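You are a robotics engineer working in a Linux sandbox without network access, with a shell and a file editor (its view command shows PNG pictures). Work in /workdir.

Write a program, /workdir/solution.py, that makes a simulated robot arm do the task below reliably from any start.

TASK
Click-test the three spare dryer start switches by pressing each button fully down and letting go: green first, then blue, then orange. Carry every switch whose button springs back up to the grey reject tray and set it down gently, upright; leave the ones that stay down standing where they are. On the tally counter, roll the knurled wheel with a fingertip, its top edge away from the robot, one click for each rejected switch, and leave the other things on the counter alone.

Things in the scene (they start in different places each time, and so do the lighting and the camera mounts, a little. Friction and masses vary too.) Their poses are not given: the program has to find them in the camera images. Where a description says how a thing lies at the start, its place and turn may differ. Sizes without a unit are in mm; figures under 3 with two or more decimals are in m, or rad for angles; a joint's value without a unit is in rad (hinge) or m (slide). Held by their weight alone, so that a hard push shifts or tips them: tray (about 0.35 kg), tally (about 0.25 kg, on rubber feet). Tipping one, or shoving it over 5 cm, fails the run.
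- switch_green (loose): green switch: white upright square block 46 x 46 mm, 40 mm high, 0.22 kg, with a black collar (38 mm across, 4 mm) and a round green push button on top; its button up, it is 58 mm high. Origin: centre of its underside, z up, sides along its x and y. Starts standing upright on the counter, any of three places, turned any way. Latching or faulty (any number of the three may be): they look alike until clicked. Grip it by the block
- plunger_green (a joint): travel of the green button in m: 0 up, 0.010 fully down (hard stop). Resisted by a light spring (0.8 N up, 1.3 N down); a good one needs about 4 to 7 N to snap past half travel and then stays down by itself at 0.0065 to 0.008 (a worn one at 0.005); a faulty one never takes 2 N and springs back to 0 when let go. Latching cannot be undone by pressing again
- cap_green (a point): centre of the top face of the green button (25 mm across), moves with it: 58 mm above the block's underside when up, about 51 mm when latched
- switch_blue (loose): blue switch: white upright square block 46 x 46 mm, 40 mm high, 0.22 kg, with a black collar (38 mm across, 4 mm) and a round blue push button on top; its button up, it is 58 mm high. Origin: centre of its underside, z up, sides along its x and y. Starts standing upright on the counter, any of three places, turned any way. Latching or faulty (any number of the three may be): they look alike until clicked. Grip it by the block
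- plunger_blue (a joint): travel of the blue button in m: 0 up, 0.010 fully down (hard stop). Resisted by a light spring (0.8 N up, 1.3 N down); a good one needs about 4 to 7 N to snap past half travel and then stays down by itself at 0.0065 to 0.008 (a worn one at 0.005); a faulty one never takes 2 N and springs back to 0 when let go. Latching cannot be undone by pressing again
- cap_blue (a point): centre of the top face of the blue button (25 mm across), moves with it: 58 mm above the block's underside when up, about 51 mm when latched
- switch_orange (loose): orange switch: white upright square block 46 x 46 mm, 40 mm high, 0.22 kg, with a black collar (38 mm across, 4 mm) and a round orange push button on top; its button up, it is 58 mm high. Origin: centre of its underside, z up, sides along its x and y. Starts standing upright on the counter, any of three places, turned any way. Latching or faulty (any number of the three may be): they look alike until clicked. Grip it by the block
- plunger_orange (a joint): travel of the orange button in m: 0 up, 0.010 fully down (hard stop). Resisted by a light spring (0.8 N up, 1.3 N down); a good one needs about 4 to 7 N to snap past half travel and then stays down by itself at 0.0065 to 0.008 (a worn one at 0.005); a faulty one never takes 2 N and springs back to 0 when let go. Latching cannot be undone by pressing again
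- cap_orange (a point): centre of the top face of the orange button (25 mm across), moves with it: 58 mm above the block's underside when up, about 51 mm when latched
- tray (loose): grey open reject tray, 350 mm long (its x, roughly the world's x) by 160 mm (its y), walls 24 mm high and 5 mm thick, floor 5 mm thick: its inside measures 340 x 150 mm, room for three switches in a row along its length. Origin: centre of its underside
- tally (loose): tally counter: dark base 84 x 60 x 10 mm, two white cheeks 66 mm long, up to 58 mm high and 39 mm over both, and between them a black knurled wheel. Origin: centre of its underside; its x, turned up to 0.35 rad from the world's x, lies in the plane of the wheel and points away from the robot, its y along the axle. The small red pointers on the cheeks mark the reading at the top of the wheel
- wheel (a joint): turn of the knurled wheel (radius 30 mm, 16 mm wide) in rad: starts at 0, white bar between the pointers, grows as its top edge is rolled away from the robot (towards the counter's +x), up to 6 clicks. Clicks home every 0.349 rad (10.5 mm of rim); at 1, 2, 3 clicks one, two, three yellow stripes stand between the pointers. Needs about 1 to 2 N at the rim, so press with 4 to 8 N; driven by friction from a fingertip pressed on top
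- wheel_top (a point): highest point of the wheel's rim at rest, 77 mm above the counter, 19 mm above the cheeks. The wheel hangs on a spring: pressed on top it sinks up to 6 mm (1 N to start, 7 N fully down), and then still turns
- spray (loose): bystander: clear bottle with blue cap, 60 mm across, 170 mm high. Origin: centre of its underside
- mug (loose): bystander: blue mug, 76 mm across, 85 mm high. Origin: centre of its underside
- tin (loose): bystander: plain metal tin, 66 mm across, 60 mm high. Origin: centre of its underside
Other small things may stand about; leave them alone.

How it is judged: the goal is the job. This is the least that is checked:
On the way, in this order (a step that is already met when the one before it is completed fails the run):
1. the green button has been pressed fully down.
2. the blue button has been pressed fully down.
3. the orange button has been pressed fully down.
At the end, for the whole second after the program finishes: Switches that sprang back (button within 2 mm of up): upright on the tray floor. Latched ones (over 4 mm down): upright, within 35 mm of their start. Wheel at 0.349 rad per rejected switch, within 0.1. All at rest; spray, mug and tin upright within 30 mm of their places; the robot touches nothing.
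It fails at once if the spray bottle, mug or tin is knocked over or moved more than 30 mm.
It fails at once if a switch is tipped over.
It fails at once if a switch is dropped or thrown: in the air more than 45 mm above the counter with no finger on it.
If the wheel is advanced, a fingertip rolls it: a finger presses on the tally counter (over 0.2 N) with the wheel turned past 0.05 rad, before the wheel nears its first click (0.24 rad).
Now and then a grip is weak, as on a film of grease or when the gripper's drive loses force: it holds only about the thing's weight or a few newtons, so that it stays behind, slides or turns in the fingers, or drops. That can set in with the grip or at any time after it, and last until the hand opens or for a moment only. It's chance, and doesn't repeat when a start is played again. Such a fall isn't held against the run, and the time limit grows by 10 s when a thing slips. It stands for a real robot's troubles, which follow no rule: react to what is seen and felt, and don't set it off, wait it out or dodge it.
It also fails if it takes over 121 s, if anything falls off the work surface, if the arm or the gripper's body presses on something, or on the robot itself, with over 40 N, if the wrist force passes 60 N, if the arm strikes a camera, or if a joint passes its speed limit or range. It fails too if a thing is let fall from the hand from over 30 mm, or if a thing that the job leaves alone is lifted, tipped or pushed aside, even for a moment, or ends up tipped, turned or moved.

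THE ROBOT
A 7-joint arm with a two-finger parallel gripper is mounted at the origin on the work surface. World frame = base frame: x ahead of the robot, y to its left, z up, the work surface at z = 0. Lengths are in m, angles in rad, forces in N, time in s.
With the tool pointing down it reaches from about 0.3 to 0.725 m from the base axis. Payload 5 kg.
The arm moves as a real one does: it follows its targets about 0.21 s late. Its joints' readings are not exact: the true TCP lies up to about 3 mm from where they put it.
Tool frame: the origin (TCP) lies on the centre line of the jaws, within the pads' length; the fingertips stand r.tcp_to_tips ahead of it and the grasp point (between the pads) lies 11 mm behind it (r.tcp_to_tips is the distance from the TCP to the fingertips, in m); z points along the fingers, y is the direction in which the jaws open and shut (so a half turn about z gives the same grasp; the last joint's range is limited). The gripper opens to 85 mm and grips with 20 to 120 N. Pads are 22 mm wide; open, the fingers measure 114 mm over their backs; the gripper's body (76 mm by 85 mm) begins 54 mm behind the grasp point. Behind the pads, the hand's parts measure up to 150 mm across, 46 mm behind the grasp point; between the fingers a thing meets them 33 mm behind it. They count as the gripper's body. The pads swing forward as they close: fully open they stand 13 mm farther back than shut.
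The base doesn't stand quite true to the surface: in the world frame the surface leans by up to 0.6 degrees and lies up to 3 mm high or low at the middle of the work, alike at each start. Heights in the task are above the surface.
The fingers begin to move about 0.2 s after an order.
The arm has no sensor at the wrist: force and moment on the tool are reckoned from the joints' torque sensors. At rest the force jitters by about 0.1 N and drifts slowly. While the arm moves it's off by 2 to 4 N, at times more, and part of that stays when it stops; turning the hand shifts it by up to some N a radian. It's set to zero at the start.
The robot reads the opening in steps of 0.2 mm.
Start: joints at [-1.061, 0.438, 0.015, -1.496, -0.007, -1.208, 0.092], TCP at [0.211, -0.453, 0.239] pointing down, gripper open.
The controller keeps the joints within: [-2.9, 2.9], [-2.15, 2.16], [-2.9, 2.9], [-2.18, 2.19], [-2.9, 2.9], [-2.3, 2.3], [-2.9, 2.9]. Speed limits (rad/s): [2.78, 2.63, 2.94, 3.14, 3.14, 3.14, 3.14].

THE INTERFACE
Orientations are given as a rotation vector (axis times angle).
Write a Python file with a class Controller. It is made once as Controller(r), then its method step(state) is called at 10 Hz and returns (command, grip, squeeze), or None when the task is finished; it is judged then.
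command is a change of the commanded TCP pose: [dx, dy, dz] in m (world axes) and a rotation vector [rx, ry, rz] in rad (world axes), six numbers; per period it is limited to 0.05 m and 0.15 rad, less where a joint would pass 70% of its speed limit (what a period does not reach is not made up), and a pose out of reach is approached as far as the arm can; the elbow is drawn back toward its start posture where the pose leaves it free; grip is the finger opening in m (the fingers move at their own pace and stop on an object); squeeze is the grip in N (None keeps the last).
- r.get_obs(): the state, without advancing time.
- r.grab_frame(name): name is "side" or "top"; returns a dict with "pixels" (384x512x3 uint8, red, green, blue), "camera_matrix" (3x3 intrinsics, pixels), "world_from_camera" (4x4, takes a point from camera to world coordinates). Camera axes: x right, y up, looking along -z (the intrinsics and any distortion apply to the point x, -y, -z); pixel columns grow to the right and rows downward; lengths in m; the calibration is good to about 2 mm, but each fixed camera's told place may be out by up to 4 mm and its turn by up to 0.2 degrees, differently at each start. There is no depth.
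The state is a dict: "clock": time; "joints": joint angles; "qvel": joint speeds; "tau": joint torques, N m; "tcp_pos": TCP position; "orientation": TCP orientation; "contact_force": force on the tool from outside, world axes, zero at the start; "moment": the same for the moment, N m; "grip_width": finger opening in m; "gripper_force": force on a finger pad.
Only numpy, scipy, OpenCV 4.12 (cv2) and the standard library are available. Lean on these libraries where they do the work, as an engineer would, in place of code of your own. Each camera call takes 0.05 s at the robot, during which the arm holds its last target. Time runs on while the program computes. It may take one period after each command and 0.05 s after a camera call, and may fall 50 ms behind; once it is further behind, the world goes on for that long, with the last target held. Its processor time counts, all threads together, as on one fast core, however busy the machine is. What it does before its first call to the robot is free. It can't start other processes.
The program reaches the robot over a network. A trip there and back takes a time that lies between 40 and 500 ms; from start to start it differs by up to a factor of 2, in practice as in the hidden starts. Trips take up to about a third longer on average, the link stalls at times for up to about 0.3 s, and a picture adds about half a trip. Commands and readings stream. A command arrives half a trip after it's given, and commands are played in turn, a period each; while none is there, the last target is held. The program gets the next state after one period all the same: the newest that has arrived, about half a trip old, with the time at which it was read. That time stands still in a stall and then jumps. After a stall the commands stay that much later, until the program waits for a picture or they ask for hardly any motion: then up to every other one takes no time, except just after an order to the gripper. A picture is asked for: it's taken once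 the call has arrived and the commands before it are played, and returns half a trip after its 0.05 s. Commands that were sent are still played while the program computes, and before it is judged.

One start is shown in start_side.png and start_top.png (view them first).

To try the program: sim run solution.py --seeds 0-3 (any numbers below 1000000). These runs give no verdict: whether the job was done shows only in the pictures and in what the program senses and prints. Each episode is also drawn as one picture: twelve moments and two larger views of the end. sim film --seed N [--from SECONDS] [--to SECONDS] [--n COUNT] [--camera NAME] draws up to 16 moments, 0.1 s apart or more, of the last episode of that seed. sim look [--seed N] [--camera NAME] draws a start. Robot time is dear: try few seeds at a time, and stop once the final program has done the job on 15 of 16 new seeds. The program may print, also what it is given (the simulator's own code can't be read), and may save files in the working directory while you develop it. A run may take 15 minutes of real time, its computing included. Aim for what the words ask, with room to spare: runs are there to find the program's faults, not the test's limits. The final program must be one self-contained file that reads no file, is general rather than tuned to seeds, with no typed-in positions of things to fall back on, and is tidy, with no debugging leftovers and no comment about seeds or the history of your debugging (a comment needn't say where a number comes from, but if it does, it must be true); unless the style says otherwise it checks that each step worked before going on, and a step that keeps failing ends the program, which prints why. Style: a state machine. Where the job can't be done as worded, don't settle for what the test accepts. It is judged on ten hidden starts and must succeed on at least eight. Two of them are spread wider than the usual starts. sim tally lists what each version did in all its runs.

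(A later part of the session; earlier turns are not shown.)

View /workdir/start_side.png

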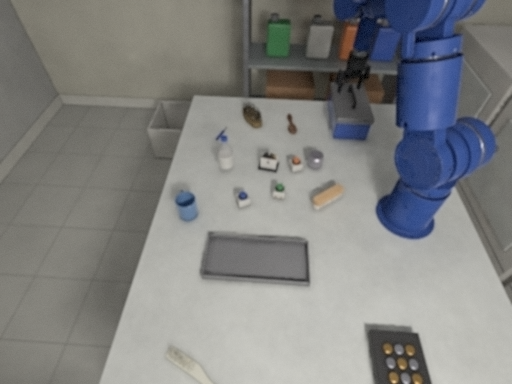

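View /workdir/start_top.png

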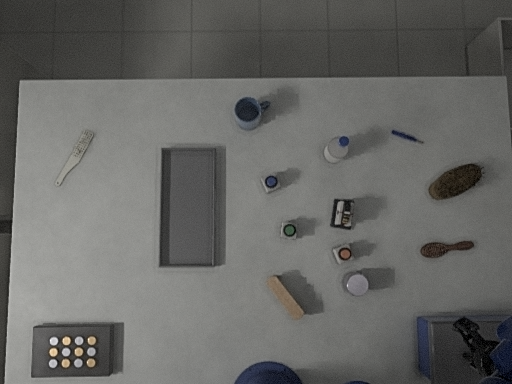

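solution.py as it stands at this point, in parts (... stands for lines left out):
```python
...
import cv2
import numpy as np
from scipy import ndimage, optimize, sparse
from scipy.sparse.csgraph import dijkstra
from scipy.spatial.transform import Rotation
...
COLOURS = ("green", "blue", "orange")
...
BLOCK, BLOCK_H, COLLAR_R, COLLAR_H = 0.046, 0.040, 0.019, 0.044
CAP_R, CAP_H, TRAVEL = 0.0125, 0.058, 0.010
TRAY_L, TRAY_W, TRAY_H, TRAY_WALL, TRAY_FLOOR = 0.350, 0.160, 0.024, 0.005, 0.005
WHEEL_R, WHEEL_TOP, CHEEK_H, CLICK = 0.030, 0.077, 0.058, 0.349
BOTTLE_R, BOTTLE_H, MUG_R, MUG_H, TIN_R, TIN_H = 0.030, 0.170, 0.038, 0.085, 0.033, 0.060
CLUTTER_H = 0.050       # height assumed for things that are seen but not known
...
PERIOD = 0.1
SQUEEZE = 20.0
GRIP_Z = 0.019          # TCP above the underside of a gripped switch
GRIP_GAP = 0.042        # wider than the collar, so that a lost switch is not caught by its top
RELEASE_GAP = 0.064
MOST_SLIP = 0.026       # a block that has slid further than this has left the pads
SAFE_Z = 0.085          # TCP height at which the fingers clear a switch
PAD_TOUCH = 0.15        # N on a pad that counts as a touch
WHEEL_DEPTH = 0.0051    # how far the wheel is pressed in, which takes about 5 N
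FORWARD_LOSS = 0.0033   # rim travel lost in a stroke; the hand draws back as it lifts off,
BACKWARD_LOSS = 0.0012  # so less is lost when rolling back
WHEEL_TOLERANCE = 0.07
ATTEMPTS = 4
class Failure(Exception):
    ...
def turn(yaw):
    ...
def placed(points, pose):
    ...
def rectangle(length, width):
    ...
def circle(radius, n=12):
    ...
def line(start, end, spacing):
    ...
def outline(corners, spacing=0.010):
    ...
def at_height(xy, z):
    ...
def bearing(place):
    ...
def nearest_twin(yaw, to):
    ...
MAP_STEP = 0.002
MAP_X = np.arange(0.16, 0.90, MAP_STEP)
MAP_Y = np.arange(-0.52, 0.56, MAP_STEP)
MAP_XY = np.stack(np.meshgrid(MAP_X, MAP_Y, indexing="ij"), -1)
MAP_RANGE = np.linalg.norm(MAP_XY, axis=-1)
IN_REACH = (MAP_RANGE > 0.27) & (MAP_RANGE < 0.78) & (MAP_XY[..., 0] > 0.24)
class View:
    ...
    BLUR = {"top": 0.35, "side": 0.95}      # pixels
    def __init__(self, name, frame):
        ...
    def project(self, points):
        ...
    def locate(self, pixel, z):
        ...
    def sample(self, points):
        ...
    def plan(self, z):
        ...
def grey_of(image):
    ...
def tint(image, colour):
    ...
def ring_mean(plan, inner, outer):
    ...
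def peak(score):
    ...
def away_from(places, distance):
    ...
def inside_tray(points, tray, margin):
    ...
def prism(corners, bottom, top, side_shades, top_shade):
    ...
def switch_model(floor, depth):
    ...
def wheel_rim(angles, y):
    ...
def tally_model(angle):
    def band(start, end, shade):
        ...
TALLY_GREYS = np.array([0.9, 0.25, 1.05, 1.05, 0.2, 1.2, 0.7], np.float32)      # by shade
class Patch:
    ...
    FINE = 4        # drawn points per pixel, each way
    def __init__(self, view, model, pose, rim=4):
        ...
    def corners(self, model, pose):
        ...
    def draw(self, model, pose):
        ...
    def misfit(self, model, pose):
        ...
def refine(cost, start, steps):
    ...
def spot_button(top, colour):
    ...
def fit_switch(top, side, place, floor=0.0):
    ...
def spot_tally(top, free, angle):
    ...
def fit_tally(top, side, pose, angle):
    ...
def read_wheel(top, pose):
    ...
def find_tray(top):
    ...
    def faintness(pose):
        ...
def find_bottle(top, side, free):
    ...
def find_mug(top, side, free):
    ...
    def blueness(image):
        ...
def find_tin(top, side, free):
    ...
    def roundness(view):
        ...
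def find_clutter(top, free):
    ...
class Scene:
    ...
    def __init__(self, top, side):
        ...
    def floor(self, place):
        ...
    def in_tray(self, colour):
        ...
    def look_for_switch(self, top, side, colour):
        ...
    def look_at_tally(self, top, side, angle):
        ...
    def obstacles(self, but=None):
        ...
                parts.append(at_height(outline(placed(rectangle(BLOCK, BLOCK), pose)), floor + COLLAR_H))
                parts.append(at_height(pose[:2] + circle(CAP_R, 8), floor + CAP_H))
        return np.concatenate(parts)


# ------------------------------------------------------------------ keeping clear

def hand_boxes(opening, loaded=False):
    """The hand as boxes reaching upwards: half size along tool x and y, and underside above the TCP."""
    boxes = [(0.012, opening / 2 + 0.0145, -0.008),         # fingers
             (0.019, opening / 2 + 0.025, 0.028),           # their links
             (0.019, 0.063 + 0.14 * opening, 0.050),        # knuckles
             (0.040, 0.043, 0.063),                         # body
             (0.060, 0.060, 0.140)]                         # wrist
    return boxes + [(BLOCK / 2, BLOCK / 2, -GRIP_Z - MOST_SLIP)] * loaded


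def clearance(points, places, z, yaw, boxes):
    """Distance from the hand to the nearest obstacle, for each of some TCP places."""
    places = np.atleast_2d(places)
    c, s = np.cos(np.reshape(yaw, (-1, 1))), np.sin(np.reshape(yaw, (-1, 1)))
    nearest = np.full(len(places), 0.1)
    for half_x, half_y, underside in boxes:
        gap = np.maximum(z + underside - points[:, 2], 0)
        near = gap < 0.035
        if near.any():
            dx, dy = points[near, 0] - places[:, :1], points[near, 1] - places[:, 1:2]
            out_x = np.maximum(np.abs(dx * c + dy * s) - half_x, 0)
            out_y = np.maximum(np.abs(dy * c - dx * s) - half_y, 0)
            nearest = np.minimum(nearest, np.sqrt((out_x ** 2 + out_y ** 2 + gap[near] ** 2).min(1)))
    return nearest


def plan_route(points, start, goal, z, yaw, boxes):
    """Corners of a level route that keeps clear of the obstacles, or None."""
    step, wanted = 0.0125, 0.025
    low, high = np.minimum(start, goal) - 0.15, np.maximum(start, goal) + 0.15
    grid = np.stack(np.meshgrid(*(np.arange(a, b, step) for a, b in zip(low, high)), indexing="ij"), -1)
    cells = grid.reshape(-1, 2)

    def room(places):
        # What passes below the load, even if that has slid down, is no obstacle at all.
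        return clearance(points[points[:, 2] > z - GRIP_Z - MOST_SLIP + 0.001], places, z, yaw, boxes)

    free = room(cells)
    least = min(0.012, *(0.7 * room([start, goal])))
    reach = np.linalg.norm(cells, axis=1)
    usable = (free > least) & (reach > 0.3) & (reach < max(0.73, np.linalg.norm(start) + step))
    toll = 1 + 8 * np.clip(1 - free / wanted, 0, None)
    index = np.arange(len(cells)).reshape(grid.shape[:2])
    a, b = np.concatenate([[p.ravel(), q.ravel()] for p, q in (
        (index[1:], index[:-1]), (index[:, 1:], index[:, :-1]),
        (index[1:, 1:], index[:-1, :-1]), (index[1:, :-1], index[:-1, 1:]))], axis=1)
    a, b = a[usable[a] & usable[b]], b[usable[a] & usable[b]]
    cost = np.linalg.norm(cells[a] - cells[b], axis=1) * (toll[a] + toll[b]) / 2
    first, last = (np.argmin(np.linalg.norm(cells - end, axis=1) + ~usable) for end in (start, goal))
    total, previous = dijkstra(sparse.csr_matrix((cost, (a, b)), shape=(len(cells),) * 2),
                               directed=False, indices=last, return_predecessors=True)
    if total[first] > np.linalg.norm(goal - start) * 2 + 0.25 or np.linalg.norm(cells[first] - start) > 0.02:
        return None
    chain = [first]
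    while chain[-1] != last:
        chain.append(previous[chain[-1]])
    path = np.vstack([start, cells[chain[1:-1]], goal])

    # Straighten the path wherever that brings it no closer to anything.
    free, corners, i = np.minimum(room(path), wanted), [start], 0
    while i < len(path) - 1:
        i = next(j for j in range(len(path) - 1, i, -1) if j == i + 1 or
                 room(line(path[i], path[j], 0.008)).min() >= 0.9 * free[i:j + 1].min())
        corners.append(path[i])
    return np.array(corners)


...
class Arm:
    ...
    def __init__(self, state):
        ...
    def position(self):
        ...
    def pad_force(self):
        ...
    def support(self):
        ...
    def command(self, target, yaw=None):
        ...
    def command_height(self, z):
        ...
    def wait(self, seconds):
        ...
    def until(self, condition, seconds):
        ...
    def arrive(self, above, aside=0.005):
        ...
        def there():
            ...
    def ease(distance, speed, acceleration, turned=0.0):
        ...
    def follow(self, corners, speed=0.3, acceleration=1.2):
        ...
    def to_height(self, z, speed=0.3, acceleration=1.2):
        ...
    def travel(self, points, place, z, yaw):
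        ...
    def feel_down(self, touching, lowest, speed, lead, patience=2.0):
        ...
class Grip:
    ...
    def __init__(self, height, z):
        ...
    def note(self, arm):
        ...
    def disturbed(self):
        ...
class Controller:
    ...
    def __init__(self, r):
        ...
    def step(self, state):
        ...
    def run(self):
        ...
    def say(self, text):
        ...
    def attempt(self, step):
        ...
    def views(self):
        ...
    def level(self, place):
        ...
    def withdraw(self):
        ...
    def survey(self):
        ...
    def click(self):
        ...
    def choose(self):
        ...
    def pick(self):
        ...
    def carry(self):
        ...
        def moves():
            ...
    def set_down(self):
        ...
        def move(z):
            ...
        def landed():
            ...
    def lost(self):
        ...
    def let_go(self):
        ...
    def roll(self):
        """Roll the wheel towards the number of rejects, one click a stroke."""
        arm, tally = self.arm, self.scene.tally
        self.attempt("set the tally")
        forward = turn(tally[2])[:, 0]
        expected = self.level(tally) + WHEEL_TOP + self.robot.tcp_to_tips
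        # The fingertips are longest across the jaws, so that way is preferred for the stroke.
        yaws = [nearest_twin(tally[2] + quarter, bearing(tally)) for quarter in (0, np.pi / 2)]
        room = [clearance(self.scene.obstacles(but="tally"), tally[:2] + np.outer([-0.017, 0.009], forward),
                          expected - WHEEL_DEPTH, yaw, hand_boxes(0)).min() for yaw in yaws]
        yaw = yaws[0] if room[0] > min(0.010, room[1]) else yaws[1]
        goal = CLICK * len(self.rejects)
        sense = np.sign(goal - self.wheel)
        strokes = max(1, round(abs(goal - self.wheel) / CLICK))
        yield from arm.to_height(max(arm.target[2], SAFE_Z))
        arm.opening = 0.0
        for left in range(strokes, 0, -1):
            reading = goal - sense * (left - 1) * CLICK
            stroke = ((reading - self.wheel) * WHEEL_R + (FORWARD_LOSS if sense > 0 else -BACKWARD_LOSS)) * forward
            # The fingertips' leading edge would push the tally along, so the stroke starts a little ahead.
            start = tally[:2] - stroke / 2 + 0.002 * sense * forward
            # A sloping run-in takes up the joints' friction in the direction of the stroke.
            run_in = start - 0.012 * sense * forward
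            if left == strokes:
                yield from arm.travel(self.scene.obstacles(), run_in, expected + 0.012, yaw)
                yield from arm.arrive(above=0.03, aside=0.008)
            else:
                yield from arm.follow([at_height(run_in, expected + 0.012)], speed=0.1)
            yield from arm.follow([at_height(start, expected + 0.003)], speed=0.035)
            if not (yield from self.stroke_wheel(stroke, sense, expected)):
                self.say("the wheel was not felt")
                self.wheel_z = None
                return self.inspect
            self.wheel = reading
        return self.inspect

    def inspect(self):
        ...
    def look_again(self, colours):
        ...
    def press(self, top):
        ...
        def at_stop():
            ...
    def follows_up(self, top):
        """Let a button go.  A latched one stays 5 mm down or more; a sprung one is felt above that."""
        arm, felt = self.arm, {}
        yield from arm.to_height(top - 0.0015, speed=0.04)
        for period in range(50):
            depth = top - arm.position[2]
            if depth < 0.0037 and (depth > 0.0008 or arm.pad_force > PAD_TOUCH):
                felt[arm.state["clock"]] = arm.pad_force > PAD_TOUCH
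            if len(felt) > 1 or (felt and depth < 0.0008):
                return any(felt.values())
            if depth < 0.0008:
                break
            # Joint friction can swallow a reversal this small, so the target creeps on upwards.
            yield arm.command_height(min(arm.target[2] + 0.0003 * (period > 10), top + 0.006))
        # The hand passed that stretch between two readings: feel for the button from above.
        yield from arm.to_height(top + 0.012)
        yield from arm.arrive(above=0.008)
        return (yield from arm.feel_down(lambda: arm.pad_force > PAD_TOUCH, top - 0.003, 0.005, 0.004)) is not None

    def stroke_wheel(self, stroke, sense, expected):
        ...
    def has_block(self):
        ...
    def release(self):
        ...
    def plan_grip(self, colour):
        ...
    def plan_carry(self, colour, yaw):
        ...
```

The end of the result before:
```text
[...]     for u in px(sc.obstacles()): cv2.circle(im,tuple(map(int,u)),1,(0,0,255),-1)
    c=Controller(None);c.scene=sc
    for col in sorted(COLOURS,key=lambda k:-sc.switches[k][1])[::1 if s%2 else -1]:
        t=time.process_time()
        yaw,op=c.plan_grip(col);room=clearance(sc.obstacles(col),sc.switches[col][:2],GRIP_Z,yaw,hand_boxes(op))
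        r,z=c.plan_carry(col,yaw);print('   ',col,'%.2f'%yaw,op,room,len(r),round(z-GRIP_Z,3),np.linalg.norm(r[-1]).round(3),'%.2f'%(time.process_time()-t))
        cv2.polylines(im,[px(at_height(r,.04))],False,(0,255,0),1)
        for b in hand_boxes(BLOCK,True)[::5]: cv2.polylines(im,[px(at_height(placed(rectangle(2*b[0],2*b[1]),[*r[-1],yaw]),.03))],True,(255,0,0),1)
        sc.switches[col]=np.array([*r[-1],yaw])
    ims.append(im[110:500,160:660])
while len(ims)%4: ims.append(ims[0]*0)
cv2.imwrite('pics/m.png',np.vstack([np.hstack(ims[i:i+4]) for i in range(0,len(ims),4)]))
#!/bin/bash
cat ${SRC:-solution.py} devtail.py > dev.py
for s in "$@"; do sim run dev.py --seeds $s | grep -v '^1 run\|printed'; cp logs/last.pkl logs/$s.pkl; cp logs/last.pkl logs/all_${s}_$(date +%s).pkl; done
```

```bash
cd /workdir && cp solution.py v_prev2.py && python3 - <<'E'
s=open('solution.py').read()
a=s.index('def hand_boxes'); b=s.index('def plan_route')
new='''def hand_boxes(opening, loaded=False):
    """The hand as boxes reaching upwards.

    Each has its half size along tool x and y, its corner radius, and its underside above the TCP.
    """
    boxes = [(0.012, opening / 2 + 0.0145, 0, -0.008),      # fingers
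             (0.019, opening / 2 + 0.025, 0, 0.028),        # their links
             (0.019, 0.063 + 0.14 * opening, 0, 0.050),     # knuckles
             (0.040, 0.043, 0.020, 0.063),                  # body
             (0.058, 0.058, 0.058, 0.140)]                  # wrist
    return boxes + [(BLOCK / 2, BLOCK / 2, 0, -GRIP_Z - MOST_SLIP)] * loaded


def clearance(points, places, z, yaw, boxes):
    """Distance from the hand to the nearest obstacle, for each of some TCP places."""
    places = np.atleast_2d(places)
    c, s = np.cos(np.reshape(yaw, (-1, 1))), np.sin(np.reshape(yaw, (-1, 1)))
    nearest = np.full(len(places), 0.1)
    for half_x, half_y, radius, underside in boxes:
        gap = np.maximum(z + underside - points[:, 2], 0)
        near = gap < 0.035
        if near.any():
            dx, dy = points[near, 0] - places[:, :1], points[near, 1] - places[:, 1:2]
            out_x = np.maximum(np.abs(dx * c + dy * s) - half_x + radius, 0)
            out_y = np.maximum(np.abs(dy * c - dx * s) - half_y + radius, 0)
            aside = np.maximum(np.sqrt(out_x ** 2 + out_y ** 2) - radius, 0)
            nearest = np.minimum(nearest, np.sqrt((aside ** 2 + gap[near] ** 2).min(1)))
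    return nearest


'''
s=s[:a]+new+s[b:]
s=s.replace('''            stroke = ((reading - self.wheel) * WHEEL_R + (FORWARD_LOSS if sense > 0 else -BACKWARD_LOSS)) * forward
''','''            loss = FORWARD_LOSS if sense > 0 else BACKWARD_LOSS
            stroke = ((reading - self.wheel) * WHEEL_R + sense * loss) * forward
''')
s=s.replace('''        return (yield from arm.feel_down(lambda: arm.pad_force > PAD_TOUCH, top - 0.003, 0.005, 0.004)) is not None
''','''        touch = yield from arm.feel_down(lambda: arm.pad_force > PAD_TOUCH, top - 0.003, 0.005, 0.004)
        return touch is not None
''')
open('solution.py','w').write(s)
E
awk 'length>112{print FILENAME":"FNR": "length}' solution.py; python3 t4.py 205 0 1 2 3 4 5 6 7 8 9 10 11 12 13 14 15 16 17 18 19 20 21 22 23 24
```

```text
205 2.05 [-0.0004 -0.0013  0.    ] -0.01 253
    blue -1.01 0.078 [0.0553] 2 0.05 0.453 0.05
    green -0.86 0.078 [0.0327] 2 0.05 0.558 0.07
    orange -0.88 0.078 [0.0136] 2 0.05 0.638 0.06
0 2.16 [-0.0019 -0.0011  0.    ] -0.0 252
    green -0.04 0.078 [0.0659] 3 0.05 0.477 0.28
    blue -0.18 0.078 [0.1] 3 0.05 0.544 0.12
    orange 1.21 0.078 [0.0675] 2 0.05 0.638 0.07
1 2.12 [ 0.     -0.0013  0.    ] 0.01 258
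    green -0.21 0.078 [0.0178] 2 0.05 0.545 0.09
    orange 0.42 0.078 [0.0948] 2 0.05 0.62 0.07
    blue -0.06 0.078 [0.0569] 3 0.05 0.688 0.14
2 2.09 [0.0009 0.0005 0.    ] -0.01 256
    orange 1.37 0.078 [0.0472] 4 0.05 0.546 0.07
    green -0.34 0.078 [0.1] 3 0.05 0.626 0.06
    blue 0.57 0.078 [0.0547] 3 0.05 0.708 0.05
3 1.78 [-0.0006 -0.0007  0.    ] 0.0 247
    orange 1.01 0.078 [0.1] 2 0.05 0.491 0.06
    green 0.81 0.078 [0.0661] 2 0.05 0.57 0.09
    blue 0.80 0.078 [0.0268] 2 0.05 0.647 0.10
4 1.91 [ 0.0015 -0.0004  0.    ] 0.0 244
    blue -0.53 0.078 [0.0306] 3 0.05 0.565 0.09
    orange -0.27 0.078 [0.0382] 4 0.05 0.642 0.10
    green 0.37 0.078 [0.1] 3 0.05 0.72 0.08
5 1.93 [ 0.0001 -0.0003  0.    ] -0.01 257
    blue 0.43 0.078 [0.0246] 2 0.05 0.55 0.06
    orange 0.65 0.078 [0.0468] 3 0.05 0.624 0.07
    green -0.11 0.078 [0.1] 3 0.05 0.691 0.09
6 2.09 [0.0012 0.0002 0.    ] -0.01 221
    green -0.51 0.078 [0.0653] 2 0.05 0.465 0.09
    blue 1.43 0.078 [0.0493] 3 0.05 0.551 0.08
    orange -0.01 0.078 [0.0569] 2 0.05 0.623 0.05
7 2.12 [ 0.0013 -0.0003  0.    ] -0.01 249
    blue 1.06 0.078 [0.0347] 2 0.05 0.521 0.07
    orange 0.67 0.078 [0.0305] 4 0.05 0.597 0.08
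    green 0.28 0.078 [0.0705] 3 0.05 0.67 0.09
8 2.08 [-0.001  -0.0018  0.    ] 0.0 248
    blue -0.08 0.078 [0.0454] 4 0.05 0.415 0.12
    orange 0.27 0.078 [0.0696] 2 0.05 0.48 0.09
    green 0.20 0.078 [0.0336] 3 0.05 0.545 0.06
9 2.09 [-0.0017  0.0017  0.    ] 0.0 254
    orange 0.53 0.078 [0.0391] 2 0.05 0.421 0.08
    blue 1.65 0.078 [0.0343] 2 0.05 0.52 0.09
    green -0.70 0.078 [0.0938] 3 0.05 0.622 0.09
10 2.06 [-0.0002  0.0004  0.    ] 0.0 250
    green 0.54 0.078 [0.0374] 4 0.05 0.606 0.13
    blue 0.27 0.078 [0.0431] 3 0.05 0.67 0.07
    orange 0.30 0.078 [0.1] 2 0.089 0.734 0.12
11 2.07 [ 0.0029 -0.0013  0.    ] 0.01 253
    green 0.21 0.078 [0.033] 2 0.05 0.446 0.07
    orange 0.55 0.078 [0.1] 2 0.05 0.516 0.09
    blue -0.24 0.078 [0.0583] 2 0.05 0.598 0.10
12 1.81 [-0.0003 -0.0006  0.    ] 0.0 259
    green -0.53 0.078 [0.0574] 3 0.05 0.566 0.07
    blue -0.40 0.078 [0.0477] 2 0.05 0.637 0.06
    orange 0.43 0.078 [0.0659] 4 0.05 0.718 0.07
13 1.93 [-0.0026 -0.0006  0.    ] -0.0 232
    orange 1.37 0.078 [0.0343] 2 0.05 0.579 0.06
    blue 0.59 0.078 [0.0689] 2 0.05 0.658 0.06
    green 0.19 0.078 [0.0356] 3 0.05 0.729 0.13
14 1.93 [ 0.0016 -0.0014  0.    ] 0.01 258
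    blue 0.07 0.078 [0.0304] 2 0.05 0.517 0.09
    orange 0.41 0.078 [0.0856] 3 0.05 0.592 0.06
    green 0.23 0.078 [0.033] 2 0.05 0.665 0.07
15 1.94 [-0.0016  0.0003  0.    ] 0.0 190
    blue 1.49 0.072 [0.0143] 2 0.05 0.41 0.04
    green 0.80 0.078 [0.0188] 2 0.05 0.487 0.05
    orange -0.30 0.078 [0.0249] 2 0.05 0.561 0.05
16 1.93 [ 0.0023 -0.0005  0.    ] 0.01 242
    blue 0.68 0.078 [0.0328] 5 0.05 0.486 0.12
    green 0.39 0.078 [0.0672] 3 0.05 0.563 0.06
    orange -0.15 0.078 [0.0326] 2 0.05 0.641 0.05
17 1.99 [ 0.0024 -0.0027  0.    ] 0.0 221
    green 0.02 0.078 [0.0674] 2 0.05 0.542 0.05
    orange 0.54 0.078 [0.1] 2 0.05 0.619 0.06
    blue 0.39 0.078 [0.0306] 3 0.05 0.694 0.11
18 1.92 [-0.0004  0.0003  0.    ] -0.01 246
    blue -0.08 0.078 [0.0347] 4 0.05 0.458 0.14
    orange 0.00 0.078 [0.0265] 2 0.05 0.515 0.09
    green -0.40 0.078 [0.0428] 2 0.05 0.583 0.07
19 1.96 [ 0.0009 -0.0024  0.    ] -0.01 249
    orange 1.57 0.078 [0.0356] 2 0.05 0.402 0.08
    green 0.24 0.078 [0.0678] 2 0.05 0.471 0.09
    blue 0.31 0.078 [0.0559] 3 0.05 0.536 0.09
20 1.94 [ 0.0017 -0.0009  0.    ] -0.01 219
    blue 1.29 0.078 [0.0192] 5 0.05 0.434 0.12
    green 0.70 0.078 [0.0328] 4 0.05 0.516 0.06
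    orange 0.31 0.078 [0.055] 3 0.05 0.586 0.04
21 1.50 [-0.003  -0.0004  0.    ] -0.01 256
    orange 0.46 0.078 [0.0382] 2 0.05 0.477 0.06
    green -0.39 0.078 [0.0321] 2 0.05 0.554 0.04
    blue -0.28 0.078 [0.1] 2 0.05 0.626 0.05
22 1.51 [-0.      0.0001  0.    ] -0.01 230
    blue 0.01 0.078 [0.0529] 2 0.05 0.577 0.05
    green 0.31 0.078 [0.0571] 2 0.05 0.645 0.05
    orange 1.12 0.078 [0.0277] 3 0.05 0.732 0.05
23 1.67 [-0.0001 -0.0002  0.    ] -0.0 276
    green 0.02 0.078 [0.1] 2 0.05 0.486 0.06
    blue 0.61 0.078 [0.074] 2 0.05 0.56 0.08
    orange 0.54 0.078 [0.067] 3 0.05 0.631 0.07
24 2.31 [ 0.0023 -0.0036  0.    ] -0.01 252
    orange 0.77 0.078 [0.0597] 2 0.05 0.523 0.10
    blue -0.40 0.078 [0.0527] 3 0.05 0.585 0.13
    green 0.96 0.078 [0.0407] 2 0.05 0.67 0.06
```

```bash
cd /workdir && sim run solution.py --seeds 205; sim tally | tail -30; ls -t pics | head -3
```

```text
seed 205: ran (124.71 s, 2.71 s of it while the program computed)
  peaks (forces smoothed over 0.04 s; joint_speed as a share of its limit): {'wrist_N': 26.22, 'joint_speed': 0.38}
  printed:
      9.1 s  green sprang back
     15.4 s  blue sprang back
     22.2 s  orange sprang back
     30.2 s  the blue switch may have slid in the fingers
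     44.2 s  blue is set down
     58.7 s  green is set down
     73.4 s  orange is set down
     92.8 s  seen: tally at 3.21 clicks, in the tray: green, blue, orange
    101.8 s  seen: tally at 2.72 clicks, in the tray: green, blue, orange
    111.4 s  seen: tally at 3.25 clicks, in the tray: green, blue, orange
    120.8 s  seen: tally at 2.29 clicks, in the tray: green, blue, orange
    120.8 s  stopping: 4 attempts to set the tally have failed
seed 205 drawn, picture: /workdir/pics/film_66_205.png
1 run
versions 1-5: 24 runs
version 6, dev.py: 1 runs, on seeds 0; peak wrist force 60 N, highest fall 0 mm, largest shift of a thing to be left alone 0 mm
version 7, dev.py: 3 runs, on seeds 1-3; peak wrist force 32 N, highest fall 0 mm, largest shift of a thing to be left alone 0 mm
version 8, dev.py: 1 runs, on seeds 1; peak wrist force 37 N, highest fall 0 mm, largest shift of a thing to be left alone 0 mm
version 9, dev.py: 4 runs, on seeds 2,4,6,12; peak wrist force 44 N, highest fall 0 mm, largest shift of a thing to be left alone 0 mm
version 10, dev.py: 4 runs, on seeds 10,13,15-16; peak wrist force 24 N, highest fall 1 mm, largest shift of a thing to be left alone 0 mm
version 11, dev.py: 6 runs, on seeds 17,20-24; peak wrist force 31 N, highest fall 0 mm, largest shift of a thing to be left alone 0 mm
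version 12, dev.py: 2 runs, on seeds 20,23; peak wrist force 27 N, highest fall 0 mm, largest shift of a thing to be left alone 0 mm
version 13, solution.py: 10 runs, on seeds 100-109; peak wrist force 30 N, highest fall 0 mm, largest shift of a thing to be left alone 0 mm
version 14, dev.py: 1 runs, on seeds 103; peak wrist force 16 N, highest fall 0 mm, largest shift of a thing to be left alone 0 mm
version 15, dev.py: 1 runs, on seeds 105; peak wrist force 22 N, highest fall 0 mm, largest shift of a thing to be left alone 0 mm
version 16, solution.py: 8 runs, on seeds 200-207; peak wrist force 27 N, highest fall 0 mm, largest shift of a thing to be left alone 0 mm
version 17, solution.py as it stands: 1 runs, on seeds 205; peak wrist force 26 N, highest fall 0 mm, largest shift of a thing to be left alone 0 mm
film_66_205.png
m.png
film_64_207.png
```

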